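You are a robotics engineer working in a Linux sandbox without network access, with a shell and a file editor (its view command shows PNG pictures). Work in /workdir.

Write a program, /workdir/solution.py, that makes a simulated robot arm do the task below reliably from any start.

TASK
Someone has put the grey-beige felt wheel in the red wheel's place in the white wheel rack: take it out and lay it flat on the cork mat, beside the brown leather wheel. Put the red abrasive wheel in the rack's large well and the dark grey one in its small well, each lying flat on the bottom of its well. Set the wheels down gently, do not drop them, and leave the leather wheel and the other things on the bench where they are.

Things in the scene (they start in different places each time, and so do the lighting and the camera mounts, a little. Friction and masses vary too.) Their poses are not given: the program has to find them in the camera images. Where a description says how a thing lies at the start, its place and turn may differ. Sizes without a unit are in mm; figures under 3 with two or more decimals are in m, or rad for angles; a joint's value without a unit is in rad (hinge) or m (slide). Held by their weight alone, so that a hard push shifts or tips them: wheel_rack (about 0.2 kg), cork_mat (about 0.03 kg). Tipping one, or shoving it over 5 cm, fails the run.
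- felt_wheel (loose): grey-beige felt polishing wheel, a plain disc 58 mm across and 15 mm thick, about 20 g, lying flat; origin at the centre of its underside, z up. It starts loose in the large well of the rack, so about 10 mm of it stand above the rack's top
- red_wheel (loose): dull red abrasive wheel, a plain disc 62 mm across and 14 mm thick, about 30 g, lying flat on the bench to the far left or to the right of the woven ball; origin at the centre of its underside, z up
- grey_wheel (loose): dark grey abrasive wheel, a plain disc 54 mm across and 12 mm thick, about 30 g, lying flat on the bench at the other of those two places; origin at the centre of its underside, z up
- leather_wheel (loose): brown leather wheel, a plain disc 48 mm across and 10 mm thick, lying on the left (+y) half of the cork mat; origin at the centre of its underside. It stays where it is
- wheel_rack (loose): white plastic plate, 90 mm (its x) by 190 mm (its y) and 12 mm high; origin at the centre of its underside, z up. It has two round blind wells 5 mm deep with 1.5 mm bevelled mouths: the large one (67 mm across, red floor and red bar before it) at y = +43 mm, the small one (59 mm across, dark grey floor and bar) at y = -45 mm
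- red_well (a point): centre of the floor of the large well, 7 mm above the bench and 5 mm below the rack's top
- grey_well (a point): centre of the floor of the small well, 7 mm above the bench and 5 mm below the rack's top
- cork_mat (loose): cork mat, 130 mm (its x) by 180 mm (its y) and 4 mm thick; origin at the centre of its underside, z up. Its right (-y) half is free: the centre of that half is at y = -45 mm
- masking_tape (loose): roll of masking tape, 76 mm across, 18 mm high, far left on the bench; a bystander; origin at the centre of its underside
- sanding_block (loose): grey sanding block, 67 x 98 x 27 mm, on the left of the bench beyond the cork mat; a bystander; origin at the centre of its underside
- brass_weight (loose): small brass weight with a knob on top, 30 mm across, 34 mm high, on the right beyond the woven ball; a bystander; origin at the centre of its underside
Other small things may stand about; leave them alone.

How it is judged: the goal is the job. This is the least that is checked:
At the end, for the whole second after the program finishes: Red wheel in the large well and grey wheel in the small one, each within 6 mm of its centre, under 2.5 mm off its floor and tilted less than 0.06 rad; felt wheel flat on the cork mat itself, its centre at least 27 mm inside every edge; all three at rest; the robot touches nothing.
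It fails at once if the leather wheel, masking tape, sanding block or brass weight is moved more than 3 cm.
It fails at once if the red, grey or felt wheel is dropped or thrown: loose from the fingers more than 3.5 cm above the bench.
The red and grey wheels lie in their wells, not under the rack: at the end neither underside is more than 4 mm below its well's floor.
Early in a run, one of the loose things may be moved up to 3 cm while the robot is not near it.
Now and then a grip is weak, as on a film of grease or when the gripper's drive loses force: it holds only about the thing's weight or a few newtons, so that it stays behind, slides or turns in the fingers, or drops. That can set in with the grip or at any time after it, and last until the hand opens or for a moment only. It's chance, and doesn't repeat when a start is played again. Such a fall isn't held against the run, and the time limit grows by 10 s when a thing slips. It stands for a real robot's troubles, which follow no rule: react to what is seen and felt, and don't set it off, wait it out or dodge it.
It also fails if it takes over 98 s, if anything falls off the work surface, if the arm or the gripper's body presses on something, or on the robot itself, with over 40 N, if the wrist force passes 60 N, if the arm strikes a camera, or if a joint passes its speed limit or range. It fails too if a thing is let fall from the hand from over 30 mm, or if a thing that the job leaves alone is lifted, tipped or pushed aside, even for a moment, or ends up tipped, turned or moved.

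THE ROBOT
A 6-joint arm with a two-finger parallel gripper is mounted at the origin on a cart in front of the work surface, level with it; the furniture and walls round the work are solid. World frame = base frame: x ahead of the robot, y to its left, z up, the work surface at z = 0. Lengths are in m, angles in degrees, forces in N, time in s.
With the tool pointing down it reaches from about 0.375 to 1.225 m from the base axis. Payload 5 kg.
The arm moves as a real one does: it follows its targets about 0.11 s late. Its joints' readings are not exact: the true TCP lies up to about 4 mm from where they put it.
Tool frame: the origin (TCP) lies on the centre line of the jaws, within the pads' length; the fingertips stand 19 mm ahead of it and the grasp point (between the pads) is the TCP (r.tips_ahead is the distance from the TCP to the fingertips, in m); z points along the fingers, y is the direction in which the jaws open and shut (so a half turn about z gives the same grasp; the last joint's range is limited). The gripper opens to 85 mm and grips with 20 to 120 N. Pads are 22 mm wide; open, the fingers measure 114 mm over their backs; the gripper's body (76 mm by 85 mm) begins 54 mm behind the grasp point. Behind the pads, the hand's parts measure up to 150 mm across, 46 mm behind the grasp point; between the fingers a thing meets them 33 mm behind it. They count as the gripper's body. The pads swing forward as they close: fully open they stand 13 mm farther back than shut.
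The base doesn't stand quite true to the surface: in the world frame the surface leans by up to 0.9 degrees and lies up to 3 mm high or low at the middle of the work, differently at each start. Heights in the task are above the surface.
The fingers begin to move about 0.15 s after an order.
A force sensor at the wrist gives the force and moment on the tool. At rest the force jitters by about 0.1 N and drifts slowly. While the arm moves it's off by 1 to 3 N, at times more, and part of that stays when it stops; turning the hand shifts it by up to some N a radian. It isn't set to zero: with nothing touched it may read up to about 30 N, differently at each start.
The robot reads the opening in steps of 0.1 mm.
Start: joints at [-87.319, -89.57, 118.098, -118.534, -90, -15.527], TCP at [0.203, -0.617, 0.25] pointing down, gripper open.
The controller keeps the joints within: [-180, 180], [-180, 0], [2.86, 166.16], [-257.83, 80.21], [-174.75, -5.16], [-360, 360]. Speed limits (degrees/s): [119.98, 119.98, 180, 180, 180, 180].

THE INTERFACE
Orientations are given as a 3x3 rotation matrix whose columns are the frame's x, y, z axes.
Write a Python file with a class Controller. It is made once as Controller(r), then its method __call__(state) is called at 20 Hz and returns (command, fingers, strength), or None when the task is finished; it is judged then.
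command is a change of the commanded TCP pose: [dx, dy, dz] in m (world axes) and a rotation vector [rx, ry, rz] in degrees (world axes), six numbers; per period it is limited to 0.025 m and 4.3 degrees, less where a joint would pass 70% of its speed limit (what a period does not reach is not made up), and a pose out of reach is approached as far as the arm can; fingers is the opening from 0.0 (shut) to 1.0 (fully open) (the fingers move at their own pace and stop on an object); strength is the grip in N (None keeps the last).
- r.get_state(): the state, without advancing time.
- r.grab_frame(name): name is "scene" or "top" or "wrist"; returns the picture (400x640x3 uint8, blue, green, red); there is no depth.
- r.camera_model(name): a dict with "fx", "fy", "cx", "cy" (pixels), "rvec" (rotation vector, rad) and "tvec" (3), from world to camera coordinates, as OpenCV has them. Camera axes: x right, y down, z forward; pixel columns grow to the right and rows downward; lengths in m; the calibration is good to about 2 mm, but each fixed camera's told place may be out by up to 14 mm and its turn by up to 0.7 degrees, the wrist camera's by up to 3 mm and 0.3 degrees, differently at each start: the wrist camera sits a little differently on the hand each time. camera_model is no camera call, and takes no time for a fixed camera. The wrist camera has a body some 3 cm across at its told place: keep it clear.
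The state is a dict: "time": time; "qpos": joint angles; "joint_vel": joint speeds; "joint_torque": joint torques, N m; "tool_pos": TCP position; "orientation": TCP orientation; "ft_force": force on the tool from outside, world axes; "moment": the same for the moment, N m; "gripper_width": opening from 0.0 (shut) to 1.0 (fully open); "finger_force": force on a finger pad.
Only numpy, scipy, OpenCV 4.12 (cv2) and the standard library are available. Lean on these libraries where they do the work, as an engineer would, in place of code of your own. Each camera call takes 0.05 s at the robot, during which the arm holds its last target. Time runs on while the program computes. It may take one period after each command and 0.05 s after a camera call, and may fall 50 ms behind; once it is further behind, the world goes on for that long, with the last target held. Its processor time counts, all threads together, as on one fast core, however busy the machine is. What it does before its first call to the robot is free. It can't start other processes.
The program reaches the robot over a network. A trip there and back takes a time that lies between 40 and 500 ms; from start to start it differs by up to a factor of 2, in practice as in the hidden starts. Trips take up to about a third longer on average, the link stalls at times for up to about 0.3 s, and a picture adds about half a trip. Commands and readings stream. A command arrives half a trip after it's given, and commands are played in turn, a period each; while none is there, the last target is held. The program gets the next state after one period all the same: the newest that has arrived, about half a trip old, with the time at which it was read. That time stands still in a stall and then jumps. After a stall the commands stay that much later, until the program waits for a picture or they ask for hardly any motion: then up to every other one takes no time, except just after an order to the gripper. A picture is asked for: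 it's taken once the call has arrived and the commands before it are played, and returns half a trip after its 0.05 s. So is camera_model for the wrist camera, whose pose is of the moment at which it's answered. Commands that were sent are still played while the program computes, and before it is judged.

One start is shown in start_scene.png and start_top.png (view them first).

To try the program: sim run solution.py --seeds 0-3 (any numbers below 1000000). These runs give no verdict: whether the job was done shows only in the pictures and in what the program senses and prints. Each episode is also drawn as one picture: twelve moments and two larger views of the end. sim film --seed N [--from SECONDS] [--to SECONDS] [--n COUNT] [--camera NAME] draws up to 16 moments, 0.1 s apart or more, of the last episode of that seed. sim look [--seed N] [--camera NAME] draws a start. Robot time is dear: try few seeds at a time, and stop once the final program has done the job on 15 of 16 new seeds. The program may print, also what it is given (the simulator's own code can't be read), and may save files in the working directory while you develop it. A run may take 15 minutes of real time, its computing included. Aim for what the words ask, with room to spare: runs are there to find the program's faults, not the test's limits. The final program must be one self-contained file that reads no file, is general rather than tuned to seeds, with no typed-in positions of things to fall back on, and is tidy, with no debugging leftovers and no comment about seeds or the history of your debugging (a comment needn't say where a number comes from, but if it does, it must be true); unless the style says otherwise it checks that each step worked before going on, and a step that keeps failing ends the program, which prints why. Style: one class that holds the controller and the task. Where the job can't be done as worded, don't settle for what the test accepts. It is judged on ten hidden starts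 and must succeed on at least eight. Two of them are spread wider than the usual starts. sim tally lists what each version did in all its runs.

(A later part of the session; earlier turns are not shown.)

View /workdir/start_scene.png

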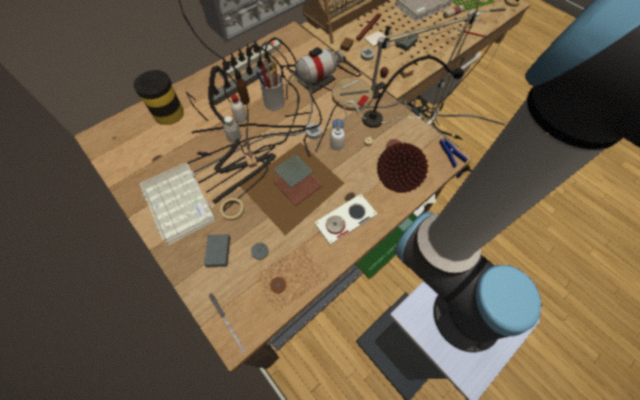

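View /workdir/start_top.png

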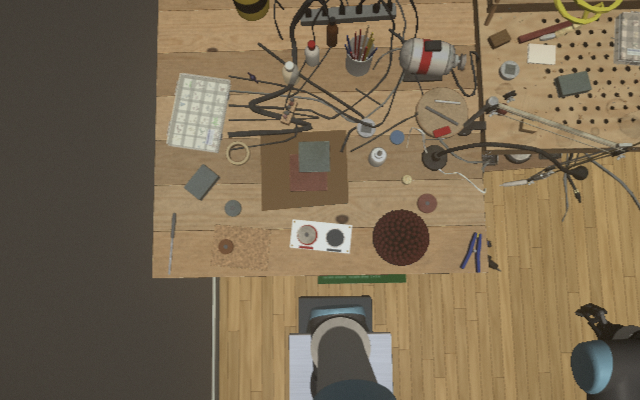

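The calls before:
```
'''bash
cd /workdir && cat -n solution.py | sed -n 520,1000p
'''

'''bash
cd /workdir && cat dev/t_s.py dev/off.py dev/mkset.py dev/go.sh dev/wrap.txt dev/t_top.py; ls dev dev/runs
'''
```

```text
   520	
   521	    @staticmethod
   522	    def within_reach(point):
   523	        point = np.array(point, float)
   524	        point[:2] *= max(1.0, MIN_REACH / np.hypot(*point[:2]))
   525	        return point
   526	
   527	    def hover_point(self, point, yaw, tilt):
   528	        hover = self.within_reach([point[0], point[1], HOVER])
   529	        while self.ball_gap(hover, self.orientation(yaw, tilt)) < 0.012:
   530	            hover[2] += 0.01
   531	        return hover
   532	
   533	    # ------------------------------------------------------------------ motion
   534	
   535	    def width(self):
   536	        return self.state["gripper_width"] * STROKE
   537	
   538	    def step(self, pos, rot):
   539	        turn = Rotation.from_matrix(rot @ self.rot.T).as_rotvec(degrees=True)
   540	        command = np.append(pos - self.pos, turn)
   541	        self.pos, self.rot = pos, rot
   542	        return command
   543	
   544	    def wait(self, duration):
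   545	        for _ in range(round(duration / PERIOD)):
   546	            yield np.zeros(6)
   547	
   548	    def move(self, point, yaw=None, tilt=None, speed=SPEED, wary=False):
   549	        """A smooth straight move. It backs off and returns False if the wheel is lost on the way
   550	        down or, being `wary`, if the hand bumps into something."""
   551	        start = np.append(self.pos, [self.yaw, self.tilt])
   552	        span = np.append(point, [self.yaw if yaw is None else yaw,
   553	                                 self.tilt if tilt is None else tilt]) - start
   554	        length, turn = np.linalg.norm(span[:3]), np.linalg.norm(span[3:])
   555	        cruise = max(length / speed, turn / TURN_SPEED, 0.2)
   556	        ramp = max(0.2, length / cruise / ACCELERATION, turn / cruise / 4.0)
   557	        pace = np.convolve(np.ones(int(np.ceil(cruise / PERIOD))), np.ones(round(ramp / PERIOD)))
   558	        rest_force = self.state["ft_force"]
   559	        lowering = self.held is not None and span[2] < 0 and span[2] + self.pos[2] < LOW
   560	        for share in np.cumsum(pace) / pace.sum():
   561	            *pos, self.yaw, self.tilt = start + share * span
   562	            yield self.step(np.array(pos), self.orientation(self.yaw, self.tilt))
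   563	            lost = self.dropped() and lowering
   564	            if lost or wary and np.linalg.norm(self.state["ft_force"] - rest_force) > BUMP_FORCE:
   565	                rise = np.clip(self.state["tool_pos"][2] + 0.002 - self.pos[2], 0, 0.01)
   566	                yield self.step(self.pos + [0, 0, rise], self.rot)
   567	                return False
   568	        return True
   569	
   570	    def travel(self, point, yaw, tilt):
   571	        """Go to a pose: low where the way is seen to be free, otherwise above the ball's height."""
   572	        start = np.array([self.pos[0], self.pos[1], max(self.pos[2], LOW)])
   573	        ball, clutter = [], []
   574	        for share in np.linspace(0, 1, 25):
   575	            pos = start + share * (point - start)
   576	            rot = self.orientation(self.yaw + share * (yaw - self.yaw),
   577	                                   self.tilt + share * (tilt - self.tilt))
   578	            ball.append(self.ball_gap(pos, rot))
   579	            hand = pos + np.vstack([FINGERS, self.upper_hand()]) @ rot.T
   580	            clutter.append(self.clutter_gap(self.clutter, hand, tall=True))
   581	        free = (min(ball) > min(0.025, ball[0], ball[-1]) - 0.002
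   582	                and min(clutter) > max(min(0.015, clutter[0], clutter[-1]), 0) - 0.004)
   583	        end = np.array(point, float)
   584	        if not free:
   585	            start[2] = max(start[2], 2 * self.ball[2] + 0.05)
   586	            end[2] = max(end[2], 2 * self.ball[2] + 0.05)
   587	        carrying = self.held is not None
   588	        for waypoint, turn in ((start, (None, None)), (end, (yaw, tilt)), (point, (None, None))):
   589	            if carrying and self.held is None:
   590	                return
   591	            if turn[0] is not None or np.linalg.norm(waypoint - self.pos) > 0.001:
   592	                yield from self.move(waypoint, *turn)
   593	
   594	    def settle(self, tolerance):
   595	        """Wait for the arm to arrive, making up any motion that the controller cut short."""
   596	        goal, rot = self.pos, self.rot
   597	        for _ in range(ATTEMPTS):
   598	            for _ in range(round(1.5 / PERIOD)):
   599	                turn = Rotation.from_matrix(self.state["orientation"] @ rot.T).magnitude()
   600	                if max(np.linalg.norm(self.state["tool_pos"] - goal), 0.2 * turn) < tolerance:
   601	                    return
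   602	                yield np.zeros(6)
   603	            self.pos, self.rot = np.array(self.state["tool_pos"]), np.array(self.state["orientation"])
   604	            yield from self.move(goal, speed=0.03)
   605	        raise RuntimeError("the arm does not reach its target")
   606	
   607	    def creep_down(self, lowest):
   608	        """Descend until something is felt. True on a touch, with the hand left resting lightly.
   609	
   610	        The target never leads the last reading by more than CREEP_LEAD, which bounds the
   611	        contact force however late the readings come.
   612	        """
   613	        yield from self.settle(0.0004)
   614	        yield from self.wait(0.1)
   615	        rest_force = self.state["ft_force"][2]
   616	        for _ in range(round(12 / PERIOD)):
   617	            z = self.state["tool_pos"][2]
   618	            if self.dropped() or z < lowest:
   619	                break
   620	            if self.state["ft_force"][2] - rest_force > TOUCH_FORCE:
   621	                yield self.step(np.array([self.pos[0], self.pos[1], z]), self.rot)
   622	                return True
   623	            target = min(self.pos[2], max(self.pos[2] - CREEP_STEP, z - CREEP_LEAD))
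   624	            yield self.step(np.array([self.pos[0], self.pos[1], target]), self.rot)
   625	        return False
   626	
   627	    def set_fingers(self, opening):
   628	        """Order an opening, and wait until the fingers have got there or stopped on something."""
   629	        self.opening = opening
   630	        start = last = self.width()
   631	        changed = self.state["time"]
   632	        for _ in range(round(2.0 / PERIOD)):
   633	            yield np.zeros(6)
   634	            if abs(self.width() - last) > 0.0003:
   635	                last, changed = self.width(), self.state["time"]
   636	            stopped = abs(last - start) > 0.002 and self.state["time"] - changed > 0.12
   637	            if stopped or abs(self.width() - opening) < 0.001:
   638	                return
   639	
   640	    # ------------------------------------------------------------------ cameras
   641	
   642	    def camera_geometry(self, name):
   643	        model = self.r.camera_model(name)
   644	        rot = cv2.Rodrigues(np.array(model["rvec"], float))[0].T
   645	        matrix = np.array([[model["fx"], 0, model["cx"]], [0, model["fy"], model["cy"]], [0, 0, 1]])
   646	        return SimpleNamespace(matrix=matrix, rot=rot, centre=-rot @ np.ravel(model["tvec"]))
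   647	
   648	    @staticmethod
   649	    def project(camera, points):
   650	        local = (points - camera.centre) @ camera.rot
   651	        return (local / local[:, 2:]) @ camera.matrix[:2].T, local[:, 2]
   652	
   653	    def calibrate_wrist_camera(self):
   654	        """Correct the camera's told place on the hand by where it sees the open pads' heels."""
   655	        camera = self.camera_geometry("wrist")
   656	        camera.centre = self.rot.T @ (camera.centre - self.pos)
   657	        camera.rot = self.rot.T @ camera.rot
   658	        self.camera, told = camera, camera.centre
   659	        whiteness = self.r.grab_frame("wrist").min(axis=2).astype(np.float32)
   660	        marks = []
   661	        for pixel in self.project(camera, PAD_MARKS)[0]:
   662	            patch = cv2.getRectSubPix(whiteness, (61, 61), tuple(pixel))
   663	            patch = cv2.resize(patch, None, fx=4, fy=4, interpolation=cv2.INTER_LINEAR)
   664	            bright = patch > 0.75 * np.percentile(patch[50:-50, 50:-50], 99)
   665	            _, _, stats, centres = cv2.connectedComponentsWithStats(bright.astype(np.uint8))
   666	            offsets = [(centre + 0.5) / 4 - 30.5 for centre, area
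   667	                       in zip(centres[1:], stats[1:, cv2.CC_STAT_AREA] / 16) if 50 < area < 250]
   668	            if offsets:
   669	                marks.append(pixel + min(offsets, key=np.linalg.norm))
   670	
   671	        def misses(shift):
   672	            camera.centre = told + shift
   673	            return (self.project(camera, PAD_MARKS)[0] - marks).ravel()
   674	
   675	        fit = least_squares(misses, np.zeros(3), x_scale=0.001) if len(marks) == 2 else None
   676	        if fit is None or np.abs(fit.x).max() > 0.006 or np.abs(fit.fun).max() > 2.5:
   677	            self.say("the pads are not clear to see: the wrist camera's told place is used")
   678	            camera.centre = told
   679	        else:
   680	            camera.centre = told + fit.x
   681	
   682	    def look(self, tolerance=0.0002):
   683	        yield from self.settle(tolerance)
   684	        return self.snap("wrist")
   685	
   686	    def snap(self, name):
   687	        """Take a picture. Its `colour` is log green, log red/green and log green/blue, less the
   688	        bench's; `visible` is zero where the hand is in the way."""
   689	        image = self.r.grab_frame(name).astype(np.float32)
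   690	        self.state = self.r.get_state()
   691	        pos, rot = self.state["tool_pos"], self.state["orientation"]
   692	        if name == "wrist":
   693	            view = SimpleNamespace(matrix=self.camera.matrix, rot=rot @ self.camera.rot,
   694	                                   centre=pos + rot @ self.camera.centre)
   695	        else:
   696	            view = self.camera_geometry(name)
   697	        view.image = image
   698	        view.visible = np.ones(image.shape[:2], np.uint8)
   699	        if name == "wrist":
   700	            half, tip = self.width() / 2, self.tips_ahead(self.width())
   701	            for side in (-1, 1):
   702	                for x, ys, zs in ((0.013, (half - 0.002, half + 0.011), (tip + 0.001, tip - 0.04)),
   703	                                  (0.016, (half + 0.004, half + 0.018), (tip - 0.012, tip - 0.04)),
   704	                                  (0.021, (half - 0.008, half + 0.036), (tip - 0.04, -0.07))):
   705	                    box = np.array([[sx * x, side * y, z] for sx in (-1, 1) for y in ys for z in zs])
   706	                    self.mask_out(view, pos + box @ rot.T)
   707	        blue, green, red = cv2.split(cv2.log(cv2.GaussianBlur(image, (0, 0), 0.8) + 4))
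   708	        gain = COLOUR_GAIN[name]
   709	        view.colour = cv2.merge([green, (red - green) * gain, (green - blue) * gain])
   710	        colour, visible, _ = self.plan_view(view, 0.0, SEARCH_CENTRE, SEARCH_REACH, 0.005)
   711	        samples = colour[visible > 0]
   712	        if name not in self.bench_colour:
   713	            self.bench_colour[name] = np.median(samples, axis=0)
   714	        likeness = np.abs(samples[:, 1:] - self.bench_colour[name][1:]).sum(axis=1)
   715	        bench = samples[likeness < 0.12]
   716	        view.colour -= np.median(bench, axis=0) if len(bench) > 50 else self.bench_colour[name]
   717	        return view
   718	
   719	    def mask_out(self, view, points):
   720	        pixels = np.rint(self.project(view, points)[0]).astype(np.int32)
   721	        cv2.fillConvexPoly(view.visible, cv2.convexHull(pixels), 0)
   722	
   723	    def hide_ball(self, view, ball):
   724	        across = self.circle(32) @ np.linalg.svd([ball - view.centre])[2][[1, 2, 0]]
   725	        self.mask_out(view, ball + across * (ball[2] + 0.003))
   726	
   727	    def plan_view(self, view, z, centre, reach, cell):
   728	        """The picture laid on the plane at height z: (colour, visible, the first cell's xy)."""
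   729	        corner = np.array(centre) - reach
   730	        size = tuple(np.ceil(2 * np.broadcast_to(reach, 2) / cell).astype(int).tolist())
   731	        to_plane = np.column_stack([[cell, 0, 0], [0, cell, 0], np.append(corner, z) - view.centre])
   732	        homography = view.matrix @ view.rot.T @ to_plane
   733	        colour = cv2.warpPerspective(view.colour, homography, size,
   734	                                     flags=cv2.WARP_INVERSE_MAP | cv2.INTER_LINEAR)
   735	        visible = cv2.warpPerspective(view.visible, homography, size,
   736	                                      flags=cv2.WARP_INVERSE_MAP | cv2.INTER_NEAREST)
   737	        return colour, visible.astype(np.float32), corner
   738	
   739	    # ------------------------------------------------------------------ finding things
   740	
   741	    @staticmethod
   742	    def likeness(kind, colour):
   743	        """How much each pixel looks like a kind of thing, from 0 to 1."""
   744	        def ramp(value, zero, one):
   745	            return np.clip((value - zero) / (one - zero), 0, 1)
   746	
   747	        light, red, yellow = np.moveaxis(colour, -1, 0)
   748	        pale = ramp(-red - yellow, 0.10, 0.22) * ramp(red, 0.0, -0.05)
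   749	        if kind == "red":
   750	            return (ramp(red - yellow, 0.08, 0.18) * ramp(red, 0.03, 0.08) * ramp(red, 0.65, 0.5)
   751	                    * ramp(light, -1.2, -1.0))
   752	        if kind == "grey":
   753	            return (pale * ramp(light, 0.1, 0.0) * ramp(light, -0.7, -0.5)
   754	                    * ramp(red + yellow, -1.2, -0.55))
   755	        if kind == "felt":
   756	            return pale * ramp(light, -0.25, -0.15) * ramp(light, 0.35, 0.25)
   757	        if kind == "leather":
   758	            return ramp(red, 0.06, 0.12) * ramp(light, -0.25, -0.4) * ramp(yellow, -0.08, 0.0)
   759	        if kind == "rack":
   760	            return pale * ramp(light, 0.05, 0.2)
   761	        # Cork has the colour of the wood, but its grain runs in all directions.
   762	        grain = np.sqrt(np.abs(cv2.cornerMinEigenVal(light.copy(), 3)))
   763	        return ramp(cv2.medianBlur(grain, 3), 0.018, 0.038)
   764	
   765	    @staticmethod
   766	    def best_match(likeness, visible, inside, around, border):
   767	        """Where, `border` cells or more within the map, a shape is most alike inside and unlike
   768	        around: (score, cell)."""
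   769	        def total(image, kernel):
   770	            return cv2.filter2D(image, -1, kernel / np.float32(kernel.sum()),
   771	                                borderType=cv2.BORDER_CONSTANT)
   772	
   773	        score = 0
   774	        for sign, kernel in ((1, inside.astype(np.float32)), (-1, around.astype(np.float32))):
   775	            share = total(visible, kernel)
< truncated lines 257-259 >
...nMaxLoc(score[border:-border, border:-border])
   779	        return best, np.add(cell, border)
   780	
   781	    def spot_wheel(self, view, name, z, near=SEARCH_CENTRE, reach=SEARCH_REACH):
   782	        """A wheel's rough pose, by its colour and size, supposing its underside is at height z."""
   783	        cell, radius = 0.0015, RADIUS[name]
   784	        colour, visible, corner = self.plan_view(view, z + THICKNESS[name], near,
   785	                                                 np.add(reach, 28 * cell), cell)
   786	        distance = np.hypot(*np.mgrid[-28:29, -28:29]) * cell
   787	        inside = (distance > radius / 2) & (distance < radius)
   788	        around = (distance > radius) & (distance < radius + 0.008)
   789	        score, at = self.best_match(self.likeness(name, colour), visible, inside, around, 28)
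   790	        return np.append(corner + at * cell, [z, 0, 0]) if score > 0.5 else None
   791	
   792	    def find_plate(self, view, kind, guess=None, reach=0.0, turn=10):
   793	        """The rough pose of the rack or the mat: anywhere on the bench, or near a guess."""
   794	        size, z = (RACK_SIZE, RACK_HEIGHT) if kind == "rack" else (MAT_SIZE, MAT_HEIGHT)
   795	        if guess is None:
   796	            cell, near, reach = 0.004, SEARCH_CENTRE, SEARCH_REACH
   797	            yaws = np.radians(np.arange(-60, 61, 5))
   798	        else:
   799	            cell, near, z = 0.002, guess[:2], guess[2]
   800	            yaws = guess[3] + np.radians(np.linspace(-turn, turn, turn + 1))
   801	        half = int(0.125 / cell)
   802	        colour, visible, corner = self.plan_view(view, z, near, np.add(reach, half * cell), cell)
   803	        likeness = self.likeness(kind, colour)
   804	        visible = cv2.erode(visible, np.ones((5, 5)))
   805	        y, x = np.mgrid[-half:half + 1, -half:half + 1] * cell
   806	        found = []
   807	        for yaw in yaws:
   808	            outside = np.maximum(np.abs(x * np.cos(yaw) + y * np.sin(yaw)) - size[0] / 2,
   809	                                 np.abs(y * np.cos(yaw) - x * np.sin(yaw)) - size[1] / 2)
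   810	            inside, around = (outside < 0) & (outside > -0.012), (outside > 0) & (outside < 0.012)
   811	            if kind == "rack":
   812	                around |= np.hypot(x + WELL_Y["grey"] * np.sin(yaw),
   813	                                   y - WELL_Y["grey"] * np.cos(yaw)) < FLOOR_RADIUS["grey"]
   814	            score, at = self.best_match(likeness, visible, inside, around, half)
   815	            found.append((score, np.append(corner + at * cell, [z, yaw])))
   816	        score, pose = max(found, key=lambda item: item[0])
   817	        return pose if score > 0.35 else None
   818	
   819	    def find_ball(self, view):
   820	        """The woven ball's centre, whose height is also its radius, from its outline."""
   821	        dark_red = (view.colour[..., 0] < -0.7) & (view.visible > 0)
   822	        dark_red &= cv2.blur(view.colour[..., 1], (7, 7)) > 0.03
   823	        mask = cv2.morphologyEx(dark_red.astype(np.uint8), cv2.MORPH_CLOSE, np.ones((5, 5)))
   824	        _, radius, _, centre = cv2.minMaxLoc(cv2.distanceTransform(mask, cv2.DIST_L2, 5))
   825	        if radius < 15:
   826	            return None
   827	        brush = cv2.getStructuringElement(cv2.MORPH_ELLIPSE, (15, 15))
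   828	        outlines = cv2.findContours(cv2.morphologyEx(mask, cv2.MORPH_OPEN, brush),
   829	                                    cv2.RETR_EXTERNAL, cv2.CHAIN_APPROX_NONE)[0]
   830	        pixels = max(outlines, key=lambda outline: cv2.pointPolygonTest(outline, centre, True))[:, 0]
   831	        clear = cv2.erode(view.visible, np.ones((7, 7)), borderType=cv2.BORDER_CONSTANT, borderValue=0)
   832	        pixels = np.vstack([centre, pixels[clear[pixels[:, 1], pixels[:, 0]] > 0]])
   833	        rays = np.column_stack([pixels, np.ones(len(pixels))]) @ np.linalg.inv(view.matrix).T @ view.rot.T
   834	        rays /= np.linalg.norm(rays, axis=1, keepdims=True)
   835	        guess = view.centre + rays[0] * (0.08 - view.centre[2]) / rays[0, 2]
   836	        fit = least_squares(lambda ball: np.linalg.norm(np.cross(rays[1:], ball - view.centre), axis=1)
   837	                            - ball[2], guess, loss="cauchy", f_scale=0.003)
   838	        round_enough = len(fit.fun) > 60 and np.mean(np.abs(fit.fun) < 0.005) > 0.6
   839	        return fit.x if round_enough and 0.05 < fit.x[2] < 0.12 else None
   840	
   841	    def map_clutter(self, view, ignored):
   842	        """The picture's signed distances (pixels) from whatever is not bench, cork or paper, and
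   843	        from what may be tall: the black lamps and cables and the white bottles."""
   844	        light, red, _ = cv2.split(view.colour)
   845	        clutter = SimpleNamespace(matrix=view.matrix, rot=view.rot, centre=view.centre,
   846	                                  visible=view.visible.copy())
   847	        for points in ignored:
   848	            self.mask_out(clutter, points)
   849	
   850	        def distance(found, speck):
   851	            found = cv2.medianBlur(found.astype(np.uint8) & clutter.visible, speck)
   852	            return (cv2.distanceTransform(1 - found, cv2.DIST_L2, 5)
   853	                    - cv2.distanceTransform(found, cv2.DIST_L2, 5))
   854	
   855	        dark = (light < -0.45) & (red < 0.0) | (light < -0.9)
   856	        clutter.from_tall = distance(dark | (light > 0.0) & (red < -0.1), 7)
   857	        clutter.from_any = distance(dark | (red < -0.06) | (red > 0.14) & (light < -0.45), 3)
   858	        return clutter
   859	
   860	    # ------------------------------------------------------------------ measuring things
   861	
   862	    def edge_profiles(self, view, points, outside, reach, signs):
   863	        """Edge strength along lines, `reach` each way, that cross the model's points outwards.
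   864	
   865	        signs: +1 for an edge that must brighten, -1 darken, 0 either. Returns the points' pixels,
   866	        the lines' directions, the strengths (two per pixel) and which lines are in full view.
   867	        """
   868	        pixels, depth = self.project(view, points)
   869	        normals = self.project(view, outside)[0] - pixels
   870	        normals /= np.linalg.norm(normals, axis=1, keepdims=True)
   871	        count = int(2 * reach * view.matrix[0, 0] / depth.mean()) + 4
   872	        steps = np.arange(-count, count + 1) / 2
   873	        grid = (pixels[:, None] + steps[:, None] * normals[:, None]).astype(np.float32)
   874	        in_view = cv2.remap(view.visible, grid, None, cv2.INTER_NEAREST).all(axis=1)
   875	        profile = cv2.remap(view.image, grid, None, cv2.INTER_LINEAR)
   876	        slope = gaussian_filter1d(profile, 1.2, axis=1, order=1, mode="nearest")
   877	        strength = np.linalg.norm(slope, axis=2) * (slope.sum(axis=2) * np.reshape(signs, (-1, 1)) >= 0)
   878	        return pixels, normals, strength, in_view
   879	
   880	    def fit_outline(self, view, transform, points, outward, signs, guess, spread, reaches):
   881	        """Refine a pose until the model's outline lies on the picture's edges; None if it won't."""
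   882	        pose = guess = np.array(guess, float)
   883	        for reach in reaches:
   884	            pixels, normals, strength, in_view = self.edge_profiles(
   885	                view, transform(pose, points), transform(pose, points + 0.001 * outward), reach, signs)
   886	            before, at, after = strength[:, :-2], strength[:, 1:-1], strength[:, 2:]
   887	            steps = (np.arange(at.shape[1]) - at.shape[1] // 2) / 2
   888	            peaks = at * ((at >= before) & (at > after) & (at > 3)) * np.exp(-(steps / steps[-1]) ** 2)
   889	            found = in_view & peaks.any(axis=1)
   890	            if found.sum() < 25:
   891	                return None
   892	            best = (np.flatnonzero(found), peaks[found].argmax(axis=1))
   893	            offset = steps[best[1]] + (before - after)[best] / (before - 2 * at + after)[best] / 4
   894	            edges = pixels[found] + offset[:, None] * normals[found]
   895	
   896	            def misses(trial):
   897	                gap = self.project(view, transform(trial, points[found]))[0] - edges
   898	                return np.append((gap * normals[found]).sum(axis=1), (trial - guess) / spread)
   899	
   900	            fit = least_squares(misses, pose, loss="cauchy", f_scale=0.3 + 200 * reach,
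   901	                                x_scale=spread, max_nfev=20)
   902	            pose = fit.x
   903	        agreeing = np.sum(np.abs(fit.fun[:-len(pose)]) < 1.0)
   904	        return pose if agreeing > max(25, 0.6 * in_view.sum()) else None
   905	
   906	    def fit_wheel(self, view, name, guess, z_range, level):
   907	        """A wheel's pose from its edges, which lie so close together that they are first matched
   908	        all at once, over a grid of poses round the guess."""
   909	        radius, thickness, ring = RADIUS[name], THICKNESS[name], self.circle(72)
   910	        ray = guess[:3] + [0, 0, thickness] - view.centre
   911	        facing = ring[np.sum((view.centre - guess[:3] - ring * radius) * ring, axis=1) > 0.025]
   912	        parts = [(ring, radius, thickness - CHAMFER), (ring[::3], HUB_RADIUS, thickness),
   913	                 (facing, radius, CHAMFER), (facing, radius - CHAMFER, thickness)]
   914	        outward = np.vstack([part[0] for part in parts])
   915	        points = np.vstack([around * r + [0, 0, z] for around, r, z in parts])
   916	        pixels, normals, strength, in_view = self.edge_profiles(
   917	            view, self.on_wheel(guess, points), self.on_wheel(guess, points + 0.001 * outward), 0.005, 0)
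   918	        if in_view.sum() < 40:
   919	            return None
   920	        moves = np.array([[0.0004, 0, 0, 0, 0], [0, 0.0004, 0, 0, 0], [*(z_range / 4 * ray / ray[2]), 0, 0],
   921	                          [0, 0.07 * thickness, 0, 0.07, 0], [-0.07 * thickness, 0, 0, 0, 0.07]])
   922	        slides = np.array([np.sum((self.project(view, self.on_wheel(guess + move, points))[0] - pixels)
   923	                                  * normals, axis=1)[in_view] for move in moves], np.float32)
   924	        leans = slice(0, 1) if level else slice(-1, 2)
   925	        grid = np.mgrid[-7:8, -7:8, -4:5, leans, leans].reshape(5, -1).T.astype(np.float32)
   926	        columns = 2 * grid @ slides + strength.shape[1] // 2
   927	        rows = np.broadcast_to(np.arange(in_view.sum(), dtype=np.float32), columns.shape)
   928	        votes = cv2.remap(np.sqrt(strength[in_view]), columns, rows, cv2.INTER_LINEAR).mean(axis=1)
   929	        rough = guess + grid[np.argmax(votes * (1 - 0.02 * np.abs(grid[:, 3:]).sum(axis=1)))] @ moves
   930	        sharp, lean = len(points) - len(facing), 1e-4 if level else 0.04
   931	        return self.fit_outline(view, self.on_wheel, points[:sharp], outward[:sharp], 0, rough,
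   932	                                np.array([0.01, 0.01, z_range, lean, lean]), (0.0004, 0.0001))
   933	
   934	    @staticmethod
   935	    def at_height(view, name, pose, z):
   936	        """The pose slid along the line of sight until the wheel's underside is at height z."""
   937	        ray = pose[:3] + [0, 0, THICKNESS[name]] - view.centre
   938	        return pose + np.append(ray * (z - pose[2]) / ray[2], [0, 0])
   939	
   940	    def fit_resting_wheel(self, view, name, rough):
   941	        """A wheel's pose, given what it lies on. In a well, the rack tells its height."""
   942	        rough = np.append(rough[:3], self.rack[4:])
   943	        for well in map(self.well, WELL_Y):
   944	            seated = self.at_height(view, name, rough, well[2])
   945	            if np.linalg.norm(seated[:2] - well[:2]) < 0.008:
   946	                pose = self.fit_wheel(view, name, seated, 0.00002, level=True)
   947	                if pose is not None:
   948	                    return pose
   949	        if self.over_rack(rough):       # on a well's rim, or on the other wheel
   950	            tries = [(self.rack[2] - 0.002, 0.004, False), (self.rack[2] + 0.006, 0.004, False)]
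   951	        else:
   952	            tries = [(rough[2], 0.008, True), (rough[2], 0.010, False)]
   953	        for z, z_range, level in tries:
   954	            pose = self.fit_wheel(view, name, self.at_height(view, name, rough, z), z_range, level)
   955	            if pose is not None:
   956	                return pose
   957	        return None
   958	
   959	    def measure_wheel(self, view, name, guess, reach):
   960	        """Find a wheel near a guess, after measuring the rack afresh if it is close by."""
   961	        if np.linalg.norm(self.pos[:2] - self.rack[:2]) < 0.09:
   962	            rack = self.measure_rack(view, self.rack, 0.04)
   963	            self.rack = self.rack if rack is None else rack
   964	        rough = self.spot_wheel(view, name, guess[2], guess[:2], reach)
   965	        return None if rough is None else self.fit_resting_wheel(view, name, rough)
   966	
   967	    @staticmethod
   968	    def rectangle(size):
   969	        """Points along a rectangle's sides, and their outward directions."""
   970	        points, outward = [], []
   971	        for axis in (0, 1):
   972	            along = np.arange(0.006 - size[1 - axis] / 2, size[1 - axis] / 2 - 0.005, 0.003)
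   973	            for sign in (-1, 1):
   974	                normal = sign * np.eye(3)[axis]
   975	                points += [normal * size[axis] / 2 + np.eye(3)[1 - axis] * s for s in along]
   976	                outward += [normal] * len(along)
   977	        return np.array(points), np.array(outward)
   978	
   979	    def measure_rack(self, view, guess, reach, empty_well=None):
   980	        """The rack's pose from the edge of its top and the floor of a well known to be empty."""
   981	        points, outward = self.rectangle(np.add(RACK_SIZE, RACK_BLEED))
   982	        signs = -np.ones(len(points))
   983	        if empty_well:
   984	            ring = self.circle(60)
   985	            floor = ring * FLOOR_RADIUS[empty_well] + [0, WELL_Y[empty_well], -WELL_DEPTH]
   986	            points, outward = np.vstack([points, floor]), np.vstack([outward, ring])
   987	            signs = np.append(signs, np.ones(60))
   988	        lean = guess[4:] if len(guess) > 4 else [0, 0]
   989	        for turn in (8, 30):
   990	            rough = self.find_plate(view, "rack", guess, reach, turn)
   991	            if rough is not None:
   992	                pose = self.fit_outline(view, self.on_plate, points, outward, signs, np.append(rough, lean),
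   993	                                        np.array([0.02, 0.02, 0.003, 0.2, 0.003, 0.003]),
   994	                                        (0.004, 0.002, 0.001))
   995	                if pose is not None:
   996	                    return pose
   997	        return None
```

```text
from off import *
import sys
felt=[0,2,3,5,7,9,10,12,14,15,17,19,23,25,26,28,30,32,36,38,42,44,48,50,69,71,79,81,85,87,91,93,102,104]
red=[20,33,40,46,77,83,88,96,98,100,106,108,110,111]; grey=[22,35,39,41,45,47,78,82,84,90,95,97,99,101,105,107,109,112]; lean=[51,53,55,56,57,59,60,61,63,64,65,67,68,72,74,76]
D=pickle.load(open('set.pkl','rb')); cache={}; V=[]
for j,(k,i,w,rk) in enumerate(D):
    if k not in cache: cache={k:load(k)}
    c,view,_,_=cache[k]; v=view(i); V.append((j,c,v,w,rk,c.pos))
def kind(j): return 'felt' if j in felt else 'red' if j in red else 'grey' if j in grey else 'lean' if j in lean else 'empty'
def search(c,v,name,guess,f,hub,foot):
    R,T,C=S.RADIUS[name],S.THICKNESS[name],S.CHAMFER; ring=c.circle(72); facing=ring[np.sum((v.centre-guess[:3]-ring*R)*ring,axis=1)>.025]
    parts=[(ring,R,T-C),(ring[::hub],S.HUB_RADIUS,T),(facing,R-C,T)]+[(facing,R,C)]*foot
    o=np.vstack([p[0] for p in parts]); P=np.vstack([a*r+[0,0,z] for a,r,z in parts])
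    px,nr,st,iv=c.edge_profiles(v,c.on_wheel(guess,P),c.on_wheel(guess,P+.001*o),.006,0)
    mv=np.array([[.0003,0,0,0,0],[0,.0003,0,0,0]]); sl=np.array([np.sum((c.project(v,c.on_wheel(guess+m,P))[0]-px)*nr,axis=1)[iv] for m in mv],np.float32)
    g=np.mgrid[-17:18,-17:18].reshape(2,-1).T.astype(np.float32); col=2*g@sl+st.shape[1]//2; row=np.broadcast_to(np.arange(iv.sum(),dtype=np.float32),col.shape)
    vo=cv2.remap(f(st[iv]).astype(np.float32),col,row,1); b=vo.mean(1).argmax(); n=iv[:72].sum()
    return g[b]*.3,vo[b].mean(),vo[b,n:n+iv[72:72+72//hub].sum()].mean()
if __name__=='__main__':
  for nm,f,hub,foot in(('sqrt',np.sqrt,3,1),('sqrt h1',np.sqrt,1,1),('sat4 h2',lambda s:s/(s+4),2,1),('sat4 h1',lambda s:s/(s+4),1,1),('sat8 h1',lambda s:s/(s+8),1,1)):
    res={}
    for j,c,v,w,rk,_ in V:
        c.rack=rk; k=kind(j); name={'lean':'red','empty':'grey'}.get(k,k)
        d,a,h=search(c,v,name,np.r_[c.well(w),rk[4:]],f,hub,foot); res.setdefault(k,[]).append([np.hypot(*d),a,h])
    print(nm)
    for k,x in res.items(): x=np.array(x); print('  ',k,x[:,0].round(1),'vote',x[:,1:].min(0),x[:,1:].max(0))
import sys; sys.path.insert(0,'/workdir')
import pickle,cv2,numpy as np,time, solution as S
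np.set_printoptions(precision=2,suppress=True,linewidth=200)
class Fake:
    tips_ahead=.019
    def __init__(s): s.im={};s.m={};s.st=None
    def grab_frame(s,n): return s.im[n]
    def camera_model(s,n): return s.m[n]
    def get_state(s): return s.st
def mm(p): return None if p is None else np.r_[p[:3]*1e3,np.degrees(p[3:])]
def make():
    d=pickle.load(open('/workdir/dev/p0.pkl','rb')); r=Fake(); r.st=d['st']
    for n in('top','wrist'): r.im[n],r.m[n]=d[n]
    c=S.Controller(r); c.state=r.st; c.pos=r.st['tool_pos']; c.rot=r.st['orientation']
    return c,r
import glob
from types import SimpleNamespace as NS
def load(k):
    P,log,cam=pickle.load(open(sorted(glob.glob('/workdir/dev/runs/*.pkl'))[k],'rb')); r=Fake(); c=S.Controller(r); c.camera=NS(**cam)
    def view(i):
        n,im,st,K,R,C=P[i]; r.im[n]=im; r.st=st; c.pos=st['tool_pos']; c.rot=st['orientation']
        r.m[n]=dict(fx=K[0,0],fy=K[1,1],cx=K[0,2],cy=K[1,2],rvec=cv2.Rodrigues(R.T)[0].ravel(),tvec=-R.T@C); return c.snap(n)
    view(0);view(1)
    return c,view,P,log
from off import *
out=[];tiles=[]
for k in range(1,len(glob.glob('runs/*.pkl'))):
    c,view,P,log=load(k); rack=c.measure_rack(view(1),c.find_plate(view(0),'rack'),.07); last=None
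    for i in range(2,len(P)):
        st=P[i][2]
        if P[i][0]!='wrist' or st['finger_force']>1 or st['gripper_width']<.75 or np.linalg.norm(st['tool_pos'][:2]-rack[:2])>.09: continue
        v=view(i); rk=c.measure_rack(v,rack,.03)
        if rk is None: print('no rack',k,i); continue
        rack=c.rack=rk
        for w in S.WELL_Y:
            px=c.project(v,c.well(w)+c.circle(12)*.036)[0]
            if px.min()<0 or px[:,1].max()>398 or (k in(1,3) and i>6): continue
            a,b=px.min(0).astype(int)-5,px.max(0).astype(int)+5; a=np.maximum(a,0)
            t=cv2.resize(P[i][1][a[1]:b[1],a[0]:b[0]],(130,130)); cv2.putText(t,str(len(out)),(0,14),0,.55,(255,0,0),2); tiles.append(t); out.append((k,i,w,rk))
pickle.dump(out,open('set.pkl','wb'))
while len(tiles)%14: tiles.append(tiles[0]*0)
cv2.imwrite('../z.png',np.vstack([np.hstack(tiles[i:i+14]) for i in range(0,len(tiles),14)]))
cd /workdir; cat solution.py dev/wrap.txt > dev/run.py; sim run dev/run.py --seeds $1

import pickle, os, time
_Base = Controller
np.set_printoptions(precision=1, suppress=True, linewidth=200)
def _mm(p): return None if p is None else np.r_[p[:3]*1e3, np.degrees(p[3:])]
class Controller(_Base):
    def __init__(s, r):
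        super().__init__(r); s.pics=[]; s.log=[]
    def __call__(s, st):
        out = super().__call__(st); s.log.append((st, s.pos, s.opening))
        if out is None:
            pickle.dump((s.pics, s.log, vars(s.camera)), open('/workdir/dev/runs/%d.pkl' % int(time.time()*1000), 'wb'))
        return out
    def snap(s, name):
        v = super().snap(name); s.pics.append((name, v.image.astype(np.uint8), s.state, v.matrix, v.rot, v.centre)); return v
    def fit_wheel(s, v, n, *a, **k):
        p = super().fit_wheel(v, n, *a, **k); s.say(f'  #{len(s.pics)-1} {n} {_mm(p)} w {s.width()*1e3:.1f} F {s.state["finger_force"]:.0f}' + (f' inhand {s.rot.T@(p[:3]-s.pos)*1e3}' if s.held and p is not None else '')); return p
    def measure_rack(s, *a, **k):
        p = super().measure_rack(*a, **k); s.say(f'  #{len(s.pics)-1} rack {_mm(p)}'); return p
    def find_plate(s, v, k, *a, **kw):
        p = super().find_plate(v, k, *a, **kw)
        if k == 'mat': s.say(f'  #{len(s.pics)-1} mat {_mm(p)}')
        return p
    def plan_grasp(s, *a):
        p = super().plan_grasp(*a); s.say(f'  plan yaw {np.degrees(p[1]):.0f} tilt {np.degrees(p[2]):.0f} ballgap {s.ball_gap(p[0], s.orientation(*p[1:]))*1e3:.0f}'); return p
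from off import *
c,r=make(); out=[]
sc=[]; bm=c.best_match
def rec(*a):
    x=bm(*a); sc.append(x[0]); return x
c.best_match=rec
for s in range(1,71):
    r.im['top']=cv2.imread(f'/workdir/dev/top/{s}.png'); c.bench_colour={}
    t=time.process_time(); v=c.snap('top'); ball=c.find_ball(v); S_=[]
    sc.clear(); rack=c.find_plate(v,'rack'); S_.append(max(sc)); sc.clear(); mat=c.find_plate(v,'mat'); S_.append(max(sc)); sc.clear()
    c.hide_ball(v,ball); c.mask_out(v,c.plate_outline(rack,S.RACK_SIZE,.008)); w={n:c.spot_wheel(v,n,0) for n in('red','grey')}; S_+=sc; t=time.process_time()-t
    im=r.im['top'].copy()
    for p in [c.plate_outline(rack,S.RACK_SIZE,0),c.plate_outline(mat,S.MAT_SIZE,0)]+[c.wheel_hull(n,w[n],0)[24:] for n in w if w[n] is not None]:
        cv2.polylines(im,[np.rint(c.project(v,p)[0]).astype(np.int32)],True,(0,255,0))
    cl=c.map_clutter(v,[c.plate_outline(rack,S.RACK_SIZE,.008)]+[c.wheel_hull(n,w[n],.008) for n in w if w[n] is not None])
    out.append(im[130:290,150:510])
    print(s,np.array(S_),mm(ball),'d',np.round(min(np.linalg.norm(p[:2]-ball[:2]) for p in w.values() if p is not None)*1e3),np.round(np.linalg.norm(c.on_plate(rack,[0,-.045,0])[:2]-ball[:2])*1e3),'%.2f'%t)
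cv2.imwrite('/workdir/z.png',np.vstack([np.hstack(out[i:i+5]) for i in range(0,70,5)]))
dev:
col.py
go.sh
inj1.txt
inj2.txt
mkset.py
off.py
p0.pkl
p1.log
p1.pkl
p2.log
p3.log
probe0.py
probe1.py
rect.py
run.py
runs
set.pkl
sheet.py
t_cal.py
t_col.py
t_e.py
t_g.py
t_h.py
t_m.py
t_plan.py
t_r.py
t_s.py
t_t.py
t_top.py
t_w.py
t_wr.py
t_x.py
top
wr
wrap.txt

dev/runs:
1799220375869.pkl
1799220839257.pkl
1799220897894.pkl
1799220930990.pkl
1799221033713.pkl
1799221067684.pkl
1799221179820.pkl
1799221237004.pkl
1799221306843.pkl
1799221405448.pkl
1799221783271.pkl
1799222044998.pkl
1799222107081.pkl
```

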